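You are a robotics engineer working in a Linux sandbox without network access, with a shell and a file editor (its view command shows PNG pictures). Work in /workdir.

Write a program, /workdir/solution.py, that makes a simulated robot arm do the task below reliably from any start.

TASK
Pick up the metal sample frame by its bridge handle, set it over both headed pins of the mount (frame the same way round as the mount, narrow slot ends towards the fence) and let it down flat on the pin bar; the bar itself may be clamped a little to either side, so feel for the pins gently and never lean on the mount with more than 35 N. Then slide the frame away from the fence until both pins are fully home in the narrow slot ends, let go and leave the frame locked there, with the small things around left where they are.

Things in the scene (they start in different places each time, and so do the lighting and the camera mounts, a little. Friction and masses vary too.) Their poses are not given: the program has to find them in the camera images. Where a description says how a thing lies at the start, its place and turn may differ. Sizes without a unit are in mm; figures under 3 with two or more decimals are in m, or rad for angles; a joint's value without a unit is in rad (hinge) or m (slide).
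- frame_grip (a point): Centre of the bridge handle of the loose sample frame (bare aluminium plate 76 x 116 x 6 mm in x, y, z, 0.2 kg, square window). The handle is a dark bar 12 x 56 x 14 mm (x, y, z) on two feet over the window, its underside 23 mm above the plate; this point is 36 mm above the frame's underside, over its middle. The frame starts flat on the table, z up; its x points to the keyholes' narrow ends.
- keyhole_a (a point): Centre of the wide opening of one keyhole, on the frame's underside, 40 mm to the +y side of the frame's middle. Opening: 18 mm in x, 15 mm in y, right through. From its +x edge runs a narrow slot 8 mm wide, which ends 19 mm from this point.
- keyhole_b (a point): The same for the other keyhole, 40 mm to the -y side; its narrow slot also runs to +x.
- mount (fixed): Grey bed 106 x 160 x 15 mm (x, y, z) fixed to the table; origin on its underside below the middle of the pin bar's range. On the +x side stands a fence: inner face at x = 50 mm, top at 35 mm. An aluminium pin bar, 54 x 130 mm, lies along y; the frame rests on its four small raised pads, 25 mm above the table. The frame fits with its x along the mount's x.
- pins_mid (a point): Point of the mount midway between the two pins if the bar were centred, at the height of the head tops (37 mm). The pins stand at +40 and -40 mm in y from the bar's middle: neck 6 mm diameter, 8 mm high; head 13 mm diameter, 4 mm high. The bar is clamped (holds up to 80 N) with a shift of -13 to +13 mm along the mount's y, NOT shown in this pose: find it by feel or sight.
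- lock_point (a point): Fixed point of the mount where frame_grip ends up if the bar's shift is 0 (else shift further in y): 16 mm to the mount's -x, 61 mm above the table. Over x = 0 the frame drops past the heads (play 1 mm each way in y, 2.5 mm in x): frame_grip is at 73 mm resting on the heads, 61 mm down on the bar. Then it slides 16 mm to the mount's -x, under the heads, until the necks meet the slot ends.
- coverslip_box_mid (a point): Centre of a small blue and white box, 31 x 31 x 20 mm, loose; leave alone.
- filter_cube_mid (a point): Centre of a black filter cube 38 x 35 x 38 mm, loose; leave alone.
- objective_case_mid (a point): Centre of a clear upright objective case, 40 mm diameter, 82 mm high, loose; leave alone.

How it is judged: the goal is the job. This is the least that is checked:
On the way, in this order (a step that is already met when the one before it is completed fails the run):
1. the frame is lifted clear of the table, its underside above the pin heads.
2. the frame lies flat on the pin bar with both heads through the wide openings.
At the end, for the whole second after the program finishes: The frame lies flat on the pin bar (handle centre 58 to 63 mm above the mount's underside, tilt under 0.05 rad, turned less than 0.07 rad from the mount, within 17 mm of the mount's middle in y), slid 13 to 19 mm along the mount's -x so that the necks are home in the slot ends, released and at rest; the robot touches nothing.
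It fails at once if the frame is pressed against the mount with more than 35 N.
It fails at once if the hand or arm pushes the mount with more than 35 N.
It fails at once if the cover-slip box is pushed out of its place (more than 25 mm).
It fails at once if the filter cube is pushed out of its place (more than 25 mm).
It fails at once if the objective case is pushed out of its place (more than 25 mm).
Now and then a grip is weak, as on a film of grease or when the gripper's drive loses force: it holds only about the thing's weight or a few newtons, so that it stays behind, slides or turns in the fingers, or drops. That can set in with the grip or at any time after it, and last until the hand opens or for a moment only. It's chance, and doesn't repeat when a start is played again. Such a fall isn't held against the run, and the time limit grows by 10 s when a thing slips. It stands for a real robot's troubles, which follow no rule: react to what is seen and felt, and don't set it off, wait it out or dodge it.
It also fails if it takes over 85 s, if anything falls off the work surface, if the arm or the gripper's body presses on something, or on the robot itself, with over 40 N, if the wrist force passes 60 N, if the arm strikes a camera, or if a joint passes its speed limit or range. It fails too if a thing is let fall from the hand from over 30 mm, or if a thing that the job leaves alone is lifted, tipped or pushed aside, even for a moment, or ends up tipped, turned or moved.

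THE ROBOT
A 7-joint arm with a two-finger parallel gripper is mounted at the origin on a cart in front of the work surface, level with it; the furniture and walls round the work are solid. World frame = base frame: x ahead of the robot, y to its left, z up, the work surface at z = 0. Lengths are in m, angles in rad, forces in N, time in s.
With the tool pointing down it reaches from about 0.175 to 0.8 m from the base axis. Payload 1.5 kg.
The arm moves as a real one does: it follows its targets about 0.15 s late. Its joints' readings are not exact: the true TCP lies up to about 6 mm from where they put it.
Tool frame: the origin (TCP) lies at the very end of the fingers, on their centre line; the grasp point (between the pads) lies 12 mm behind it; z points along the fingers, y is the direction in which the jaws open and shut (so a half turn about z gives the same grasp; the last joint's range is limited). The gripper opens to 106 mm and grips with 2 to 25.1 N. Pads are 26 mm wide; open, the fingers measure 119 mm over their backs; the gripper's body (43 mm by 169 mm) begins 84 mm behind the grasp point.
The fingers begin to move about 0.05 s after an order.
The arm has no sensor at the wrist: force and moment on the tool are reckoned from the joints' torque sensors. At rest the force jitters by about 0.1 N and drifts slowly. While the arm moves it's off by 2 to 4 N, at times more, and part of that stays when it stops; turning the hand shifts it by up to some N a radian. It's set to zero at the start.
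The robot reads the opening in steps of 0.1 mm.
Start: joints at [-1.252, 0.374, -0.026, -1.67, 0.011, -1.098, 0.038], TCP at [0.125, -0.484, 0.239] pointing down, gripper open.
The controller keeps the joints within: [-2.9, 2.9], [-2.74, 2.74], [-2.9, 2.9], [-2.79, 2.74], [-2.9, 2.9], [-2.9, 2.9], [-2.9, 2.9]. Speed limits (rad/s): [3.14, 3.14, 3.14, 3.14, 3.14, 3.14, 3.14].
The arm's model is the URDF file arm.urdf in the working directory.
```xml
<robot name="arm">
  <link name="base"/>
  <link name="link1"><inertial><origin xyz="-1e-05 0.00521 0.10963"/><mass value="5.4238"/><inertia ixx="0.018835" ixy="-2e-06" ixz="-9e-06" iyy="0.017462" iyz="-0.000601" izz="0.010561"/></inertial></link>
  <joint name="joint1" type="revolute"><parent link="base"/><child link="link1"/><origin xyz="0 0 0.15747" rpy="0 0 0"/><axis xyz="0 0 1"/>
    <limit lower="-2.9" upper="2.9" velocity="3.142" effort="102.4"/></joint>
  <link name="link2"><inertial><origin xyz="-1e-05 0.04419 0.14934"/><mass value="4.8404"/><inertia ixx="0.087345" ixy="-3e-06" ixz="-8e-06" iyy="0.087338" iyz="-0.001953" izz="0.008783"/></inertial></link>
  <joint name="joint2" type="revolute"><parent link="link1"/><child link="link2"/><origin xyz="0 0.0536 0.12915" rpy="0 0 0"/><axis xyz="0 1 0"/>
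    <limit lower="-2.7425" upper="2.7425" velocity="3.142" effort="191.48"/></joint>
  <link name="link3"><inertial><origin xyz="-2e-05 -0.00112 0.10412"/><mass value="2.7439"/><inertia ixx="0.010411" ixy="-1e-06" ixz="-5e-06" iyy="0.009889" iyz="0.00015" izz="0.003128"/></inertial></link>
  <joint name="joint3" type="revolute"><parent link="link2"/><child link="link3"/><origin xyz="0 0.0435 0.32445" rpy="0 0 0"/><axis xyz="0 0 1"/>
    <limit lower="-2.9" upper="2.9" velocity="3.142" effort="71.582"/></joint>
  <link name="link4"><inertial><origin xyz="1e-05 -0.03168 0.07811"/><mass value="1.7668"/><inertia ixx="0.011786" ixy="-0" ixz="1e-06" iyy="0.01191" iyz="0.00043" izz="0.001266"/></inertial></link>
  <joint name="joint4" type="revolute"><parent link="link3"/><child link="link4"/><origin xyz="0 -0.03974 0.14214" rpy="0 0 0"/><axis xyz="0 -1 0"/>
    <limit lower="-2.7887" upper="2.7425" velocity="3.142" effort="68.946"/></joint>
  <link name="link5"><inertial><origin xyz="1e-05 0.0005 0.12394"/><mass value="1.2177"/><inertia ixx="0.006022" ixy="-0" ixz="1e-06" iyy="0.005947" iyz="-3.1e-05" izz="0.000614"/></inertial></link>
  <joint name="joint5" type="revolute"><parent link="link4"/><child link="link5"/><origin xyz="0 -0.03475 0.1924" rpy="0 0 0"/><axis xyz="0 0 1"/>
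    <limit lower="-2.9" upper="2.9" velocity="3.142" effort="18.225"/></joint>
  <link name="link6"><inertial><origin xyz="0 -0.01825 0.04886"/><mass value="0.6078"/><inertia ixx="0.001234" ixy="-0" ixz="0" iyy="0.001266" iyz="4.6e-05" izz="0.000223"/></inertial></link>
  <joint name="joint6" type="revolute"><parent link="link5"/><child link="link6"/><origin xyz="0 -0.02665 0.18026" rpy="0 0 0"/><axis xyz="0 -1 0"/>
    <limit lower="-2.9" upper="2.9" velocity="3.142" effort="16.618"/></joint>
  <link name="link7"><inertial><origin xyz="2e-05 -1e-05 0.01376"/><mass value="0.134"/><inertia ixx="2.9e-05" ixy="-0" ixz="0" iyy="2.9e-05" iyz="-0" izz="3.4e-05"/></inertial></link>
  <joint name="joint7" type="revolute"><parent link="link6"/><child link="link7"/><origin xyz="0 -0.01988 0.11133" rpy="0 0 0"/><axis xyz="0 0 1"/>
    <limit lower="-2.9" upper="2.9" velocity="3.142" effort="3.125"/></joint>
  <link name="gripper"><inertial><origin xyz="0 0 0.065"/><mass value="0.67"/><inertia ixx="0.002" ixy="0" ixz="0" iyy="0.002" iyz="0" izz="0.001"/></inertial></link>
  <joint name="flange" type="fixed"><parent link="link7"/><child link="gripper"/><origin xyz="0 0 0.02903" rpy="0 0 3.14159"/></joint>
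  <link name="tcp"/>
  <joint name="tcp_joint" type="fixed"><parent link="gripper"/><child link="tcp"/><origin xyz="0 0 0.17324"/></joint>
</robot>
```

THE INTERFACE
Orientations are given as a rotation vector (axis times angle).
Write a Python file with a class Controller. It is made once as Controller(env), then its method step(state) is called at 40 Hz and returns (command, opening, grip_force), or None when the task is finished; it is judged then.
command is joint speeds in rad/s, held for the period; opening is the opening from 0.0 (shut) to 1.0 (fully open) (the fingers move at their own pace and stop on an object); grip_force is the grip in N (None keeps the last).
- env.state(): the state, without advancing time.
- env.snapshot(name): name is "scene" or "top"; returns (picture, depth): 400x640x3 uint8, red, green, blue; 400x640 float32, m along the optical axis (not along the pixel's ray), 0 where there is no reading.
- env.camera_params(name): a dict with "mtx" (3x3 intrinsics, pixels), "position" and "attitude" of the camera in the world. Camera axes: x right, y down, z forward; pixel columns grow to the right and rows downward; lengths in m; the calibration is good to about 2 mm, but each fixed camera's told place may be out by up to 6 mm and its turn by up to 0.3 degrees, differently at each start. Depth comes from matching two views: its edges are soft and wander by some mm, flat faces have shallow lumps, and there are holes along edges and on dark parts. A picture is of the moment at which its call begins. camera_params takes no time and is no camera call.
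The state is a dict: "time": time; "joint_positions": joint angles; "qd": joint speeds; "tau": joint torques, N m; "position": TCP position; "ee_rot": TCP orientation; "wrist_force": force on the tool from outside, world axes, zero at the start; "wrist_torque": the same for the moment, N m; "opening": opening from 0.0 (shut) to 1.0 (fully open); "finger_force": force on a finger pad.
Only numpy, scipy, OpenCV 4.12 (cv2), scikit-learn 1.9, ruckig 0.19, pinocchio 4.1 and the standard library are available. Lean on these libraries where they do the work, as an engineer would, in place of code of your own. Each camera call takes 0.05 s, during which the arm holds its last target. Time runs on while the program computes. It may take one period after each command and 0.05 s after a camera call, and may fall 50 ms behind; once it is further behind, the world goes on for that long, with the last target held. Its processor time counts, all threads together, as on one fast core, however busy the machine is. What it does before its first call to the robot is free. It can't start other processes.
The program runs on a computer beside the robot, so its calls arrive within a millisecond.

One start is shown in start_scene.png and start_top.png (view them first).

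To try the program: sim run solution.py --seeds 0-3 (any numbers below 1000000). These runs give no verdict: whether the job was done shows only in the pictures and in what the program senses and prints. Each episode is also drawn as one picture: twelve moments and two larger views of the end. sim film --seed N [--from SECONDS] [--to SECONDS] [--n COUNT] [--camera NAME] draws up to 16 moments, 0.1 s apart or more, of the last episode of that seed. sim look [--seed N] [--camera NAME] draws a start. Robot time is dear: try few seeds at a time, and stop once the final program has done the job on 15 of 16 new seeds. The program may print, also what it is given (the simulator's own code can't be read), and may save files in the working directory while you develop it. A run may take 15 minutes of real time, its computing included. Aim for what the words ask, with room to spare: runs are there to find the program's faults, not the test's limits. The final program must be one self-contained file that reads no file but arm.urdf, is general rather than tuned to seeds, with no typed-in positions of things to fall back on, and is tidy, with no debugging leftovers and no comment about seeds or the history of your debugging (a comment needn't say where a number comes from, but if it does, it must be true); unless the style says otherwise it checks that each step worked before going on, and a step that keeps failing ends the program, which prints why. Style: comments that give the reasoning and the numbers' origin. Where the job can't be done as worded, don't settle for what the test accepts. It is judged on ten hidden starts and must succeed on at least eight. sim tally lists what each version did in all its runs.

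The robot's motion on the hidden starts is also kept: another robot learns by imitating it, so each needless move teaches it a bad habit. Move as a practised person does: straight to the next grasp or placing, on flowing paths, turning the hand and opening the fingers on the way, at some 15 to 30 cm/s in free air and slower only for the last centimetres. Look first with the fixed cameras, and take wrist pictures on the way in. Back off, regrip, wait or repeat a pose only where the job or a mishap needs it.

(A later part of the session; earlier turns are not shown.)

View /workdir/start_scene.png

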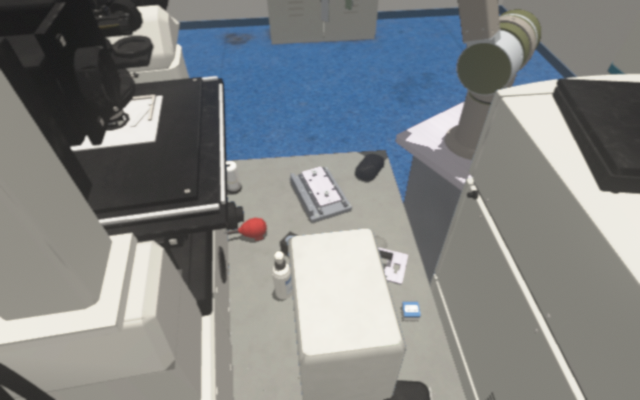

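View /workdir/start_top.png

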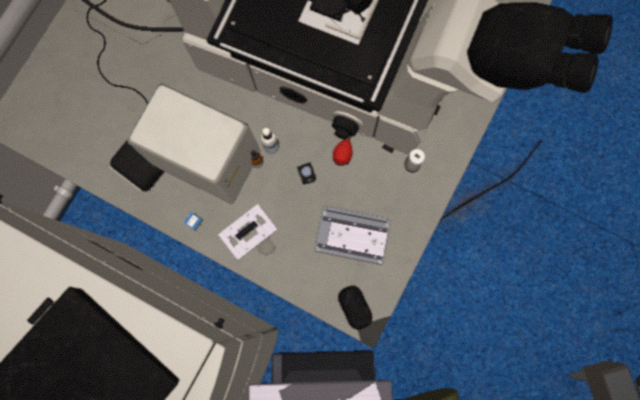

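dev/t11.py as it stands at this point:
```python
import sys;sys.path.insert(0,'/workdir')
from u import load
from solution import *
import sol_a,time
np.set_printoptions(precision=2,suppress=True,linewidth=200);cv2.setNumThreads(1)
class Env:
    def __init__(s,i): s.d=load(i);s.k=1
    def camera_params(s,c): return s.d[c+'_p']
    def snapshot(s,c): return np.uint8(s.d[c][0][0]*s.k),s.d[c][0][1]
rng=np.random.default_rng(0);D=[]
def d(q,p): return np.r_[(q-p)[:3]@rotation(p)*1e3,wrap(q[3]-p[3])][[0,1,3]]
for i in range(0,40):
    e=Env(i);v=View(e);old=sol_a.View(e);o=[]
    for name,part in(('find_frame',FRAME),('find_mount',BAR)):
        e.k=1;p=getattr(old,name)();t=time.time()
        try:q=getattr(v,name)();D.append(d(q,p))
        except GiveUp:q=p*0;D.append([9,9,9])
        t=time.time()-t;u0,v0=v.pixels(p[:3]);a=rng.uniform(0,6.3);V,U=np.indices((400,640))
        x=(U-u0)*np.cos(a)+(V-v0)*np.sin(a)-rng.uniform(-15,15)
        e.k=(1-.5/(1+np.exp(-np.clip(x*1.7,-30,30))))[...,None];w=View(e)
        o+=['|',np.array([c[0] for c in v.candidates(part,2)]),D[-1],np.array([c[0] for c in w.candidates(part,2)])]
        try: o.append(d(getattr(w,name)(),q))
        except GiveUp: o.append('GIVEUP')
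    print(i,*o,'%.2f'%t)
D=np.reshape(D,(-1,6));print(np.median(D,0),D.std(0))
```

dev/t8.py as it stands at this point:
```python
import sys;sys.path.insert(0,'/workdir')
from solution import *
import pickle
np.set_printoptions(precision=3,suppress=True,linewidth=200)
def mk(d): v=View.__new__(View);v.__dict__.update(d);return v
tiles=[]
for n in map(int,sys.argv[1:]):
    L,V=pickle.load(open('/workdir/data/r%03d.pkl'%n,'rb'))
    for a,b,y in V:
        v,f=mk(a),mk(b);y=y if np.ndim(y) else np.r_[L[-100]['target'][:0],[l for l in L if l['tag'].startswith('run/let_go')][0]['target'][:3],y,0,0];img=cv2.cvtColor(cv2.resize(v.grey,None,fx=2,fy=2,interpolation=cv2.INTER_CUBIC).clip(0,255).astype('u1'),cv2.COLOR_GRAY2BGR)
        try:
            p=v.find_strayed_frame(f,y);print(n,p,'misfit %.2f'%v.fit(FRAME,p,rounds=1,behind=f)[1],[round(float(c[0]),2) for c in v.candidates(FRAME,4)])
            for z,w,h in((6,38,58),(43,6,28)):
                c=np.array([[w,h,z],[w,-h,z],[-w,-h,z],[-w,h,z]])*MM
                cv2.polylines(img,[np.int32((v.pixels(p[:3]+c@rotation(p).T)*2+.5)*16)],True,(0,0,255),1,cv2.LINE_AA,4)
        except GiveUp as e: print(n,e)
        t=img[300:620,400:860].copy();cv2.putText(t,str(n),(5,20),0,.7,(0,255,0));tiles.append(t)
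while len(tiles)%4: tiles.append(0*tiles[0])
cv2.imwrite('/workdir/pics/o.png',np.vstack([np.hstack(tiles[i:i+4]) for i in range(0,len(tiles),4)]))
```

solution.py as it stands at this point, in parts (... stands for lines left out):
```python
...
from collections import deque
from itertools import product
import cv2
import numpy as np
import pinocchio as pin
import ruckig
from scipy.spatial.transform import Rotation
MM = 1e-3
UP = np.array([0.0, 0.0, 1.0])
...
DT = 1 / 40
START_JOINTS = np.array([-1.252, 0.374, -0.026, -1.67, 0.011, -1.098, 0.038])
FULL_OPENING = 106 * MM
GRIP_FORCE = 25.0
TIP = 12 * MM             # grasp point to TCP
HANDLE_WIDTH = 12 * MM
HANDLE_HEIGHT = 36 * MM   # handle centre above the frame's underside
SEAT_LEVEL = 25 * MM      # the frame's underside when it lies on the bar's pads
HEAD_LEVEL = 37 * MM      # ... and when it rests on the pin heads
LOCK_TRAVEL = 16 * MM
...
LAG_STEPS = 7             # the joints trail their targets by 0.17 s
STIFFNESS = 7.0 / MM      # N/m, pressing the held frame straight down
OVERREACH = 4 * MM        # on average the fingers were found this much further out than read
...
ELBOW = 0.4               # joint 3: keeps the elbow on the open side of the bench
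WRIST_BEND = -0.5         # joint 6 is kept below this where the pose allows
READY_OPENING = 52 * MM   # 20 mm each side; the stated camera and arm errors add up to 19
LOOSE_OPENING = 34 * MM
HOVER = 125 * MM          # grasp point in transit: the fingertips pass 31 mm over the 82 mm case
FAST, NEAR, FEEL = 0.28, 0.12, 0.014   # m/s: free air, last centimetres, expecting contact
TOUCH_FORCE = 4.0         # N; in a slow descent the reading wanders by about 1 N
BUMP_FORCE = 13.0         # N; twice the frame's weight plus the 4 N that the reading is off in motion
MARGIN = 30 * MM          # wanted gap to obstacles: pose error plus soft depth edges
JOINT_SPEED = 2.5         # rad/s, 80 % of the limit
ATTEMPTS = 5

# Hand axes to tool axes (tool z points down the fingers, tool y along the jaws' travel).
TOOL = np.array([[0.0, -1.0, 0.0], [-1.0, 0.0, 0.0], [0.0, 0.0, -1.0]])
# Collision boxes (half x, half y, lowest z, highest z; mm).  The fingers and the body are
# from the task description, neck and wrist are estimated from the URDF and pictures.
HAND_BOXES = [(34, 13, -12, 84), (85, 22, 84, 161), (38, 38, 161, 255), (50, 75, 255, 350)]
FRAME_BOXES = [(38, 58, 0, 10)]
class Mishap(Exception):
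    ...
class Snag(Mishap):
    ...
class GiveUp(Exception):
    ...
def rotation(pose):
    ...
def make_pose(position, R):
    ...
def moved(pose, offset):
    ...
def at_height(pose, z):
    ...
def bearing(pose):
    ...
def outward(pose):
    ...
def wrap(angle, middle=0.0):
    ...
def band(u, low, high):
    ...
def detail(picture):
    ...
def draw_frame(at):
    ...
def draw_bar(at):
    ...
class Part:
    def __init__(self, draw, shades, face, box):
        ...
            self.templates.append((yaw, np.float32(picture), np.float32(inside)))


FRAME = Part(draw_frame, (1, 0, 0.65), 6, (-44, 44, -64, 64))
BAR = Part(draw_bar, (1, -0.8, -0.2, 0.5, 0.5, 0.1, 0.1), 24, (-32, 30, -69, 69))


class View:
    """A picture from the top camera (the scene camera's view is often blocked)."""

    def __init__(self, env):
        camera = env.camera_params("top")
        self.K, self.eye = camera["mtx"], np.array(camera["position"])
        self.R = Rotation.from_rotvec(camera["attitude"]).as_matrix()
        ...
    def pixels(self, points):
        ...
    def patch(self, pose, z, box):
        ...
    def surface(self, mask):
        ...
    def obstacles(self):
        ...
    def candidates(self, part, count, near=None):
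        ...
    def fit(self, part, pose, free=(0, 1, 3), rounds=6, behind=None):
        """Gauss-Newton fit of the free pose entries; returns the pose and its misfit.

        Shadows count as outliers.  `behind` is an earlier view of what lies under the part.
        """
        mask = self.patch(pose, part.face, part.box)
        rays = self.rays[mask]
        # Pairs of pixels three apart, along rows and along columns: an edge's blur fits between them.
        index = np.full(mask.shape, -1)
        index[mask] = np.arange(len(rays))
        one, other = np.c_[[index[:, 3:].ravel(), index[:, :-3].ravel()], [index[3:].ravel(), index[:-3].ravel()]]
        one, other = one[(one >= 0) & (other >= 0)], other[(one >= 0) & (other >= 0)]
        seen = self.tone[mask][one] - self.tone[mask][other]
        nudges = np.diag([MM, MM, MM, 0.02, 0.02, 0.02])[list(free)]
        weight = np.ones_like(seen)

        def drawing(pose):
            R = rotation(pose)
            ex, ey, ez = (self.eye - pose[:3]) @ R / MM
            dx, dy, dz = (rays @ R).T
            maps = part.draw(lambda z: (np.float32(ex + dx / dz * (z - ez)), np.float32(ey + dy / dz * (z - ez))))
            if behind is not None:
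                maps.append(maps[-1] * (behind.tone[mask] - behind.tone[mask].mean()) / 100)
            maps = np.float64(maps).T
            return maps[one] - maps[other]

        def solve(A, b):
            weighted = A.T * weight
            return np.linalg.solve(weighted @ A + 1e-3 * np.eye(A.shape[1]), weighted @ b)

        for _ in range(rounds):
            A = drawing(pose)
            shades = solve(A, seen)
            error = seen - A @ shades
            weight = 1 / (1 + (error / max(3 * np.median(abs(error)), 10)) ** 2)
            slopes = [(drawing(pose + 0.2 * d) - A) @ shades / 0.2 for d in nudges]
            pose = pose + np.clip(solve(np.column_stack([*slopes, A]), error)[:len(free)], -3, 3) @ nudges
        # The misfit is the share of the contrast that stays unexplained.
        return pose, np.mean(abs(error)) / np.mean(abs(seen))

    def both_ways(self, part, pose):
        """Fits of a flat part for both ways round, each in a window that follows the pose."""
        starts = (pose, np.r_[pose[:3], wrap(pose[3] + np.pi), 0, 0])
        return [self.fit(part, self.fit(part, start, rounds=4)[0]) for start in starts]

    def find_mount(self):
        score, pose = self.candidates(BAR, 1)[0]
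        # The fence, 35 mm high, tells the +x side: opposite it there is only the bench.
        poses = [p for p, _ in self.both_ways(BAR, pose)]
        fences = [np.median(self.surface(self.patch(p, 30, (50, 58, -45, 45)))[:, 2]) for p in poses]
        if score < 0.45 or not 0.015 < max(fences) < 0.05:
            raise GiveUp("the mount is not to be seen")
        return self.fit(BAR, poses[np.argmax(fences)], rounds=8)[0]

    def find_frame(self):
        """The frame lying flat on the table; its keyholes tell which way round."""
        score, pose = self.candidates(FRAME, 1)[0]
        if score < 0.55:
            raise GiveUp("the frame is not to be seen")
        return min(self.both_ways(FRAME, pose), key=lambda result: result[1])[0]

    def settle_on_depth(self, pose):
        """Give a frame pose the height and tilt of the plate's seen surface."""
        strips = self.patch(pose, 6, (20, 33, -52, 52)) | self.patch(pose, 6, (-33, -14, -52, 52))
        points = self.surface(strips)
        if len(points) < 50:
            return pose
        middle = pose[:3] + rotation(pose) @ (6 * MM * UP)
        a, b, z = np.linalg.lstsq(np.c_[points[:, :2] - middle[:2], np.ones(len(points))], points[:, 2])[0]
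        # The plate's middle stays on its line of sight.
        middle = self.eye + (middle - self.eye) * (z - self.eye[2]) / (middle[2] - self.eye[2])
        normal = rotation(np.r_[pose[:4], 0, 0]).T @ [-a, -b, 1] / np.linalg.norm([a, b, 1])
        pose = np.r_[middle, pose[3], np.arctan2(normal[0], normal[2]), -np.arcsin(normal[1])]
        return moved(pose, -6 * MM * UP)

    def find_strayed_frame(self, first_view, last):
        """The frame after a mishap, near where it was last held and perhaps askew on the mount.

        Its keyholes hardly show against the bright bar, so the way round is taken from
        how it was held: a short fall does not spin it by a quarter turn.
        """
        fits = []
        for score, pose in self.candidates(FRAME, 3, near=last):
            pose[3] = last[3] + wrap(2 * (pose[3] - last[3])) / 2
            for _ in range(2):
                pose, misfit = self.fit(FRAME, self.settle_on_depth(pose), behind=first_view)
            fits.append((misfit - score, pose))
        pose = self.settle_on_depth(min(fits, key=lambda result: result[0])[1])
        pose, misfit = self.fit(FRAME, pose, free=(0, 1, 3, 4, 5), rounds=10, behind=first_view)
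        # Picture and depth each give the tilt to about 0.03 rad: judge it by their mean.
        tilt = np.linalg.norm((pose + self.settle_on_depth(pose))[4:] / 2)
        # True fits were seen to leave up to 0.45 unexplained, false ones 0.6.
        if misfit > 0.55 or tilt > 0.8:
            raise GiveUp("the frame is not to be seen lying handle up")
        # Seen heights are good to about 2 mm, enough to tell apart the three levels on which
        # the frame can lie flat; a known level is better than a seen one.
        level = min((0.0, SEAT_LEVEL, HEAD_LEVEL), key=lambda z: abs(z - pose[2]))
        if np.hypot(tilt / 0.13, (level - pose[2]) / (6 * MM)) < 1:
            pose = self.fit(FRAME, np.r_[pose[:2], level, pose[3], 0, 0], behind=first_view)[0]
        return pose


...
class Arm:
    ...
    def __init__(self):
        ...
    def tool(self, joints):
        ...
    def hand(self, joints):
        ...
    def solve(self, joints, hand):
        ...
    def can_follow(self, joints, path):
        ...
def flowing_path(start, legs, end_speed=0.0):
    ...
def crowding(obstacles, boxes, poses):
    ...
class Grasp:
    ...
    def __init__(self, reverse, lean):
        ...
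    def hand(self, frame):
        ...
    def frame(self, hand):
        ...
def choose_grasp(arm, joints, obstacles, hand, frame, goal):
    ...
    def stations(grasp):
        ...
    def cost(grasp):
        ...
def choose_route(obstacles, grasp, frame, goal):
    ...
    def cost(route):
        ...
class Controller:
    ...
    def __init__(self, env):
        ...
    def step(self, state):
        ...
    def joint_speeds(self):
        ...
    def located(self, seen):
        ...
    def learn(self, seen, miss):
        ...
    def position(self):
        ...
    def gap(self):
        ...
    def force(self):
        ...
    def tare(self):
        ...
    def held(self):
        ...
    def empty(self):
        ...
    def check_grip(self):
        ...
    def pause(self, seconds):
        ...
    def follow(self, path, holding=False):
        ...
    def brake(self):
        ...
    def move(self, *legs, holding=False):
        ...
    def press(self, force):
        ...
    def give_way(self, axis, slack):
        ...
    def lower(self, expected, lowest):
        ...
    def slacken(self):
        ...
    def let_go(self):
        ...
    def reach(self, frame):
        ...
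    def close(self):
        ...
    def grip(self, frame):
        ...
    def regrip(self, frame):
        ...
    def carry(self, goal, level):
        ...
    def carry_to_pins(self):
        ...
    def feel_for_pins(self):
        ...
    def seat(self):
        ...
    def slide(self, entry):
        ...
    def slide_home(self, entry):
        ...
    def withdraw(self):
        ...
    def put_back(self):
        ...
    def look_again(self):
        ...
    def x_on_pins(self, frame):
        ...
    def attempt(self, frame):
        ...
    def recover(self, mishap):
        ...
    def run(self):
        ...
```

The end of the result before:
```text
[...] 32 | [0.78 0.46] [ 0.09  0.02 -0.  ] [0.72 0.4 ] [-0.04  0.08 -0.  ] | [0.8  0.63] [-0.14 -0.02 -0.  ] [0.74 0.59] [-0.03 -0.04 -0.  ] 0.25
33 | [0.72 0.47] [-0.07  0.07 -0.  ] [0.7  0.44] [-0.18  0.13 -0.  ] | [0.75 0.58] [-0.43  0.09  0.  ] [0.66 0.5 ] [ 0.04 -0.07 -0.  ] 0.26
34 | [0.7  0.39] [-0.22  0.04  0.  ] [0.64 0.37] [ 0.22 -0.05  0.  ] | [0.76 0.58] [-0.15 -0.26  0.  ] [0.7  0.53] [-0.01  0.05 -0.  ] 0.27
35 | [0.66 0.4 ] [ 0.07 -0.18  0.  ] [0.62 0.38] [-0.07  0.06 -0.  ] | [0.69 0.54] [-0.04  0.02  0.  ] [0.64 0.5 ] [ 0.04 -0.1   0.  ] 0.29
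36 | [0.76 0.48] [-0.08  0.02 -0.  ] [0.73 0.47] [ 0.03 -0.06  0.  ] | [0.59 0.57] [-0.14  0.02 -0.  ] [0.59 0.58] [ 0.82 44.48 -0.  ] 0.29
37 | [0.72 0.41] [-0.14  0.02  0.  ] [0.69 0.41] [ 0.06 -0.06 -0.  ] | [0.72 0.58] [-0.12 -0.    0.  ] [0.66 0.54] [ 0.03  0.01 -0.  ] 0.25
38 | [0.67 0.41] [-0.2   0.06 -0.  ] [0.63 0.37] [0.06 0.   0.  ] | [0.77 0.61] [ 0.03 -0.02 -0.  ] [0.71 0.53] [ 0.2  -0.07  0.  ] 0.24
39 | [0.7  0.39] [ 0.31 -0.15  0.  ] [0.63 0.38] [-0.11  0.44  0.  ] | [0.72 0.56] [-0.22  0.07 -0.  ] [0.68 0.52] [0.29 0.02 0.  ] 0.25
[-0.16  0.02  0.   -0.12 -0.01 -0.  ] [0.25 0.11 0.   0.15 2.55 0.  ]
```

```bash
cd /workdir; python - <<'E'
s=open('/workdir/solution.py').read()
def rep(a,b,n=1):
    global s
    assert s.count(a)==n,(s.count(a),a)
    s=s.replace(a,b)
def between(a,b,new):
    global s
    i=s.index(a);j=s.index(b,i) if b else len(s);s=s[:i]+new+s[j:]
between("        rays = self.rays[mask]\n","        nudges =",'''        left, top, width, height = cv2.boundingRect(mask.view(np.uint8))
        window = np.s_[top:top + height, left:left + width]
        inside = mask[window]
        rays, tone = self.rays[window][inside], self.tone[window][inside]
        # Pairs of pixels three apart, along rows and along columns: an edge's blur fits between them.
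        index = np.full(inside.shape, -1)
        index[inside] = np.arange(len(rays))
        pairs = np.hstack([[index[:, 3:].ravel(), index[:, :-3].ravel()], [index[3:].ravel(), index[:-3].ravel()]])
        one, other = pairs[:, (pairs >= 0).all(axis=0)]
        seen = tone[one] - tone[other]
        under = None if behind is None else behind.tone[window][inside] / 100
''')
rep('''            if behind is not None:
                maps.append(maps[-1] * (behind.tone[mask] - behind.tone[mask].mean()) / 100)
''','''            if under is not None:
                maps.append(maps[-1] * (under - under.mean()))
''')
between("    def both_ways","    def settle_on_depth",'''    def both_ways(self, part, pose):
        """Fits of a flat part for both ways round."""
        return [self.fit(part, start) for start in (pose, np.r_[pose[:3], wrap(pose[3] + np.pi), 0, 0])]

    def find_mount(self):
        pose = self.fit(BAR, self.candidates(BAR, 1)[0][1], rounds=4)[0]
        # The long rails leave the coarse match loose along them: scan for the bar's ends and pads.
        pose = best([self.fit(BAR, moved(pose, [0, y * MM, 0]), free=(), rounds=1) for y in range(-60, 61, 3)])[0]
        # The fence, 35 mm high, tells the +x side: opposite it there is only the bench.
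        poses = [p for p, _ in self.both_ways(BAR, pose)]
        fences = [np.median(self.surface(self.patch(p, 30, (50, 58, -45, 45)))[:, 2]) for p in poses]
        pose, misfit = self.fit(BAR, poses[np.argmax(fences)])
        if misfit > MISFIT or not 0.015 < max(fences) < 0.05:
            raise GiveUp("the mount is not to be seen")
        return pose

    def find_frame(self):
        """The frame lying flat on the table; its keyholes tell which way round."""
        pose = best([self.fit(FRAME, start, rounds=4) for _, start in self.candidates(FRAME, 2)])[0]
        pose, misfit = best(self.both_ways(FRAME, pose))
        if misfit > MISFIT:
            raise GiveUp("the frame is not to be seen")
        return pose

''')
rep('''class View:''','''def best(fits):
    """The (pose, misfit) with the least misfit."""
    return min(fits, key=lambda result: result[1])


class View:''')
rep("fits.append((misfit - score, pose))","fits.append((pose, misfit - score))")
rep("min(fits, key=lambda result: result[0])[1]","best(fits)[0]")
rep('''        # True fits were seen to leave up to 0.45 unexplained, false ones 0.6.
        if misfit > 0.55 or''','''        if misfit > MISFIT or''')
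rep("ATTEMPTS = 5","MISFIT = 0.9\nATTEMPTS = 5")
open('/workdir/solution.py','w').write(s)
t=open('/workdir/dev/t11.py').read()
t=t.replace("np.array([c[0] for c in v.candidates(part,2)]),D[-1],np.array([c[0] for c in w.candidates(part,2)])]","D[-1],np.array([v.fit(part,q)[1],w.fit(part,q)[1],v.fit(part,moved(q,[0,.016,0]) if part is BAR else np.r_[q[:3],q[3]+np.pi,0,0])[1],v.fit(FRAME,v.candidates(FRAME,2)[1][1])[1]])]")
open('/workdir/dev/t11.py','w').write(t)
t=open('/workdir/dev/t8.py').read()
t=t.replace("v.__dict__.update(d);","v.__dict__.update(d);v.grey=d['grey'] if 'grey' in d else np.exp(d['tone']/100)-30;v.tone=100*np.log(v.grey+30);")
open('/workdir/dev/t8.py','w').write(t)
E
python dev/t11.py; python dev/t8.py 25 30 29 32 28 27 26 17 18 15 16
```

View /workdir/pics/o.png

```text
0 | [-0.01 -0.05  0.  ] [0.37 0.44 0.45 0.94] [-0.07 -0.04 -0.  ] | [-0.08 -0.05  0.  ] [0.36 0.45 0.65 0.94] [ 0.15 -0.14 -0.  ] 0.23
1 | [-0.23 -0.12  0.  ] [0.4  0.45 0.48 0.9 ] [-0.05  0.07 -0.  ] | [-0.06 -0.   -0.  ] [0.38 0.5  0.65 0.9 ] [-0.06 -0.03 -0.  ] 0.20
2 | [-0.23 -0.04 -0.  ] [0.33 0.43 0.44 0.95] [-0.03 -0.    0.  ] | [-0.1   0.01 -0.  ] [0.34 0.43 0.68 0.95] [ 0.26 -0.01  0.  ] 0.20
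3 | [-0.04  0.09  0.  ] [0.36 0.45 0.45 0.92] [-0.11 -0.02  0.  ] | [-0.09 -0.01 -0.  ] [0.31 0.46 0.68 0.92] [ 0.04 -0.02  0.  ] 0.18
4 | [-0.15 -0.02  0.  ] [0.33 0.43 0.4  0.94] [-0.07  0.   -0.  ] | [-0.25 -0.    0.  ] [0.32 0.56 0.58 0.94] [0.23 0.01 0.  ] 0.20
5 | [-0.51  0.12 -0.  ] [0.32 0.4  0.41 0.86] [0.01 0.19 0.  ] | [-0.18  0.05 -0.  ] [0.32 0.5  0.62 0.86] [-0.13  0.04 -0.  ] 0.21
6 | [-0.22  0.03 -0.  ] [0.31 0.46 0.41 0.9 ] [-0.1  -0.09 -0.  ] | [-0.05  0.02  0.  ] [0.3 0.4 0.5 0.9] [0.04 0.08 0.  ] 0.21
7 | [-0.23  0.04  0.  ] [0.31 0.43 0.42 0.95] [-0.08 -0.07 -0.  ] | [-0.05 -0.06 -0.  ] [0.31 0.47 0.6  0.95] [ 0.    0.05 -0.  ] 0.21
8 | [-0.57 -0.06 -0.  ] [0.31 0.46 0.4  0.94] [-0.07 -0.04 -0.  ] | [ 0.06 -0.04 -0.  ] [0.31 0.41 0.55 0.94] [-0.07 -0.03 -0.  ] 0.20
9 | [0.24 0.11 0.  ] [0.35 0.43 0.43 0.93] [-0.01 -0.06 -0.  ] | [-0.01 -0.    0.  ] [0.32 0.42 0.69 0.93] [-0.05  0.03  0.  ] 0.21
10 | [-0.24 -0.14 -0.  ] [0.46 0.5  0.53 0.96] [-0.08 -0.05  0.  ] | [-0.33 -0.04  0.  ] [0.38 0.48 0.68 0.96] [ 0.06 -0.07  0.  ] 0.21
11 | [-0.24 -0.02  0.  ] [0.38 0.47 0.47 0.92] [ 0.06 -0.11 -0.  ] | [-0.19 -0.03 -0.  ] [0.38 0.52 0.7  0.92] [ 0.2   0.05 -0.01] 0.21
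12 | [-0.32 -0.01 -0.  ] [0.36 0.44 0.45 0.94] [ 0.04 -0.07  0.  ] | [-0.22 -0.07 -0.  ] [0.35 0.53 0.59 0.94] [0.29 0.02 0.  ] 0.22
13 | [ 0.59  0.25 -0.  ] [0.32 0.43 0.4  0.93] [-0.03  0.08 -0.  ] | [ 0.08 -0.02  0.  ] [0.35 0.52 0.62 0.93] [-0.07 -0.04 -0.  ] 0.19
14 | [0.16 0.14 0.  ] [0.34 0.43 0.44 0.93] [ 0.01  0.   -0.  ] | [-0.11 -0.04  0.  ] [0.32 0.43 0.59 0.93] [-0.23  0.04  0.  ] 0.15
15 | [-0.18 -0.01 -0.  ] [0.3  0.46 0.4  0.86] [ 0.07 -0.08  0.  ] | [-0.02 -0.07  0.  ] [0.27 0.47 0.63 0.86] [ 0.07  0.05 -0.  ] 0.20
16 | [-0.17 -0.06 -0.  ] [0.3  0.42 0.39 0.96] [0.   0.03 0.  ] | [-0.01 -0.03 -0.  ] [0.27 0.35 0.59 0.96] [ 0.13 -0.03  0.  ] 0.22
17 | [-0.13 -0.07  0.  ] [0.32 0.42 0.42 0.91] [ 0.05 -0.02  0.  ] | [-0.16  0.05  0.  ] [0.3  0.39 0.56 0.91] [ 0.07 -0.05 -0.  ] 0.23
18 | [0.3  0.21 0.  ] [0.3  0.37 0.38 0.92] [-0.01 -0.14 -0.  ] | [-0.21  0.02 -0.  ] [0.28 0.38 0.68 0.92] [ 0.03 -0.02  0.  ] 0.25
19 | [-0.31  0.02  0.  ] [0.37 0.47 0.47 0.95] [-0.11 -0.06  0.  ] | [-0.23 -0.03  0.  ] [0.35 0.44 0.67 0.95] [ 0.02 -0.01 -0.  ] 0.20
20 | [ 0.15  0.35 -0.  ] [0.41 0.47 0.5  0.9 ] [-0.05 -0.   -0.  ] | [0.29 0.08 0.  ] [0.43 0.51 0.73 0.9 ] [-0.16  0.01 -0.  ] 0.20
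21 | [-0.16  0.09  0.  ] [0.4  0.48 0.48 0.93] [ 0.09 -0.05 -0.  ] | [-0.1  -0.12 -0.  ] [0.35 0.4  0.71 0.93] [-0.25  0.11  0.01] 0.19
22 | [-0.49 -0.07  0.  ] [0.34 0.47 0.43 0.91] [-0.04 -0.02 -0.  ] | [-0.11 -0.09 -0.  ] [0.3  0.46 0.57 0.91] [-0.    0.06  0.  ] 0.22
23 | [ 0.   -0.14  0.  ] [0.36 0.4  0.44 0.9 ] [-0.04 -0.05 -0.  ] | [-0.32  0.08 -0.01] [0.4  0.46 0.67 0.9 ] [0.04 0.05 0.  ] 0.19
24 | [-0.29  0.01 -0.  ] [0.38 0.47 0.46 0.89] [-0.04  0.04 -0.  ] | [-0.08 -0.   -0.  ] [0.34 0.46 0.61 0.89] [-0.07  0.08 -0.  ] 0.22
25 | [-0.37 -0.02 -0.  ] [0.4  0.45 0.5  0.95] [ 0.02 -0.06  0.  ] | [-0.28  0.08  0.  ] [0.41 0.48 0.7  0.95] [-0.08 -0.02 -0.  ] 0.19
26 | [ 0.2   0.06 -0.  ] [0.29 0.43 0.37 0.96] [-0.16 -0.09 -0.  ] | [-0.   -0.01 -0.  ] [0.29 0.42 0.6  0.96] [-0.04  0.03  0.  ] 0.22
27 | [-0.4   0.07 -0.  ] [0.33 0.4  0.42 0.93] [ 0.    0.03 -0.  ] | [-0.11 -0.01 -0.  ] [0.33 0.45 0.6  0.93] [0.06 0.05 0.  ] 0.20
28 | [0.02 0.05 0.  ] [0.39 0.45 0.48 0.92] [-0.03 -0.02 -0.  ] | [-0.23 -0.    0.  ] [0.39 0.55 0.61 0.92] [-0.09  0.02 -0.  ] 0.19
29 | [ 0.15 -0.1   0.  ] [0.31 0.41 0.4  0.94] [-0.08  0.13  0.  ] | [-0.28  0.01 -0.  ] [0.32 0.47 0.63 0.94] [ 0.04 -0.03  0.  ] 0.22
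30 | [-0.22  0.13  0.  ] [0.36 0.47 0.45 0.87] [ 0.24 -0.05 -0.  ] | [-0.16 -0.04 -0.  ] [0.37 0.45 0.68 0.87] [-0.    0.03  0.  ] 0.19
31 | [-0.47 -0.01  0.  ] [0.49 0.54 0.6  0.93] [ 0.55 -0.   -0.  ] | [-0.31  0.01 -0.  ] [0.39 0.54 0.62 0.93] [0.04 0.02 0.  ] 0.18
32 | [ 0.09  0.02 -0.  ] [0.28 0.43 0.37 0.95] [-0.04  0.08 -0.  ] | [-0.14 -0.02 -0.  ] [0.3  0.45 0.59 0.95] [-0.03 -0.04 -0.  ] 0.21
33 | [-0.07  0.07 -0.  ] [0.34 0.44 0.43 0.93] [-0.18  0.13 -0.  ] | [-0.43  0.09  0.  ] [0.33 0.58 0.56 0.93] [ 0.04 -0.07 -0.  ] 0.25
34 | [-0.22  0.04  0.  ] [0.33 0.46 0.43 0.9 ] [ 0.22 -0.05  0.  ] | [-0.15 -0.26  0.  ] [0.28 0.38 0.69 0.9 ] [-0.01  0.05 -0.  ] 0.18
35 | [ 0.07 -0.18  0.  ] [0.27 0.37 0.37 0.88] [-0.07  0.06 -0.  ] | [-0.04  0.02  0.  ] [0.3  0.46 0.6  0.88] [ 0.04 -0.11  0.  ] 0.21
36 | [-0.08  0.02 -0.  ] [0.29 0.39 0.38 0.83] [ 0.03 -0.06  0.  ] | [-0.14  0.02 -0.  ] [0.28 0.38 0.54 0.83] [ 0.13 -0.07  0.  ] 0.20
37 | [-0.14  0.02  0.  ] [0.33 0.43 0.43 0.95] [ 0.06 -0.06 -0.  ] | [-0.11 -0.01  0.  ] [0.3  0.42 0.59 0.95] [ 0.03  0.01 -0.  ] 0.21
38 | [-0.2   0.06 -0.  ] [0.34 0.44 0.43 0.87] [0.06 0.   0.  ] | [ 0.03 -0.02 -0.  ] [0.31 0.48 0.62 0.87] [ 0.21 -0.07  0.  ] 0.21
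39 | [ 0.31 -0.15  0.  ] [0.32 0.42 0.4  0.94] [-0.11  0.44  0.  ] | [-0.21  0.07 -0.  ] [0.35 0.51 0.6  0.94] [0.28 0.02 0.  ] 0.21
[-0.16  0.02  0.   -0.11 -0.01 -0.  ] [0.25 0.11 0.   0.13 0.06 0.  ]
25 [ 0.524  0.108  0.    -0.03   0.     0.   ] misfit 0.49 [0.59, 0.41, 0.41, 0.39]
30 [ 0.425  0.049  0.02   0.136 -0.615 -0.079] misfit 0.97 [0.38, 0.37, 0.36, 0.34]
29 [0.453 0.098 0.025 0.159 0.    0.   ] misfit 0.42 [0.66, 0.44, 0.44, 0.41]
32 [ 0.511 -0.051  0.002 -1.65  -0.59   0.193] misfit 0.75 [0.75, 0.5, 0.4, 0.39]
32 [ 0.521 -0.138  0.025  0.227  0.     0.   ] misfit 0.46 [0.66, 0.46, 0.45, 0.4]
28 [ 0.523 -0.091  0.037  0.05  -0.453 -0.006] misfit 0.47 [0.53, 0.39, 0.34, 0.32]
28 [0.525 0.099 0.    0.351 0.    0.   ] misfit 0.29 [0.72, 0.44, 0.41, 0.38]
28 [ 0.518 -0.1    0.025  0.024  0.     0.   ] misfit 0.38 [0.66, 0.44, 0.4, 0.39]
27 [ 0.545 -0.052  0.019 -0.084 -0.03   0.359] misfit 0.47 [0.53, 0.38, 0.37, 0.36]
27 [ 0.508 -0.168  0.    -0.38   0.     0.   ] misfit 0.30 [0.74, 0.37, 0.36, 0.36]
27 [0.539 0.033 0.025 0.088 0.    0.   ] misfit 0.45 [0.63, 0.39, 0.39, 0.37]
26 [ 0.558  0.019  0.025 -0.048  0.     0.   ] misfit 0.50 [0.59, 0.39, 0.37, 0.36]
26 [ 0.542  0.019  0.025 -0.031  0.     0.   ] misfit 0.52 [0.63, 0.39, 0.36, 0.35]
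17 [0.5   0.007 0.022 0.204 0.03  0.454] misfit 0.47 [0.46, 0.41, 0.36, 0.35]
17 [ 0.551 -0.074  0.     0.324  0.     0.   ] misfit 0.30 [0.65, 0.4, 0.36, 0.35]
17 [0.436 0.083 0.025 0.034 0.    0.   ] misfit 0.48 [0.58, 0.4, 0.39, 0.37]
18 [ 0.542 -0.117  0.031  0.319 -0.134  0.048] misfit 0.42 [0.6, 0.5, 0.41, 0.38]
18 [ 0.454  0.047  0.    -0.012  0.     0.   ] misfit 0.25 [0.77, 0.51, 0.41, 0.36]
18 [ 0.544 -0.138  0.025  0.24   0.     0.   ] misfit 0.40 [0.6, 0.41, 0.38, 0.38]
15 [ 0.498  0.046  0.025 -0.142  0.     0.   ] misfit 0.56 [0.57, 0.43, 0.41, 0.34]
16 [ 0.448 -0.001  0.025  0.193  0.     0.   ] misfit 0.34 [0.61, 0.4, 0.39, 0.39]
16 [0.424 0.038 0.025 0.241 0.    0.   ] misfit 0.29 [0.62, 0.4, 0.39, 0.39]
```

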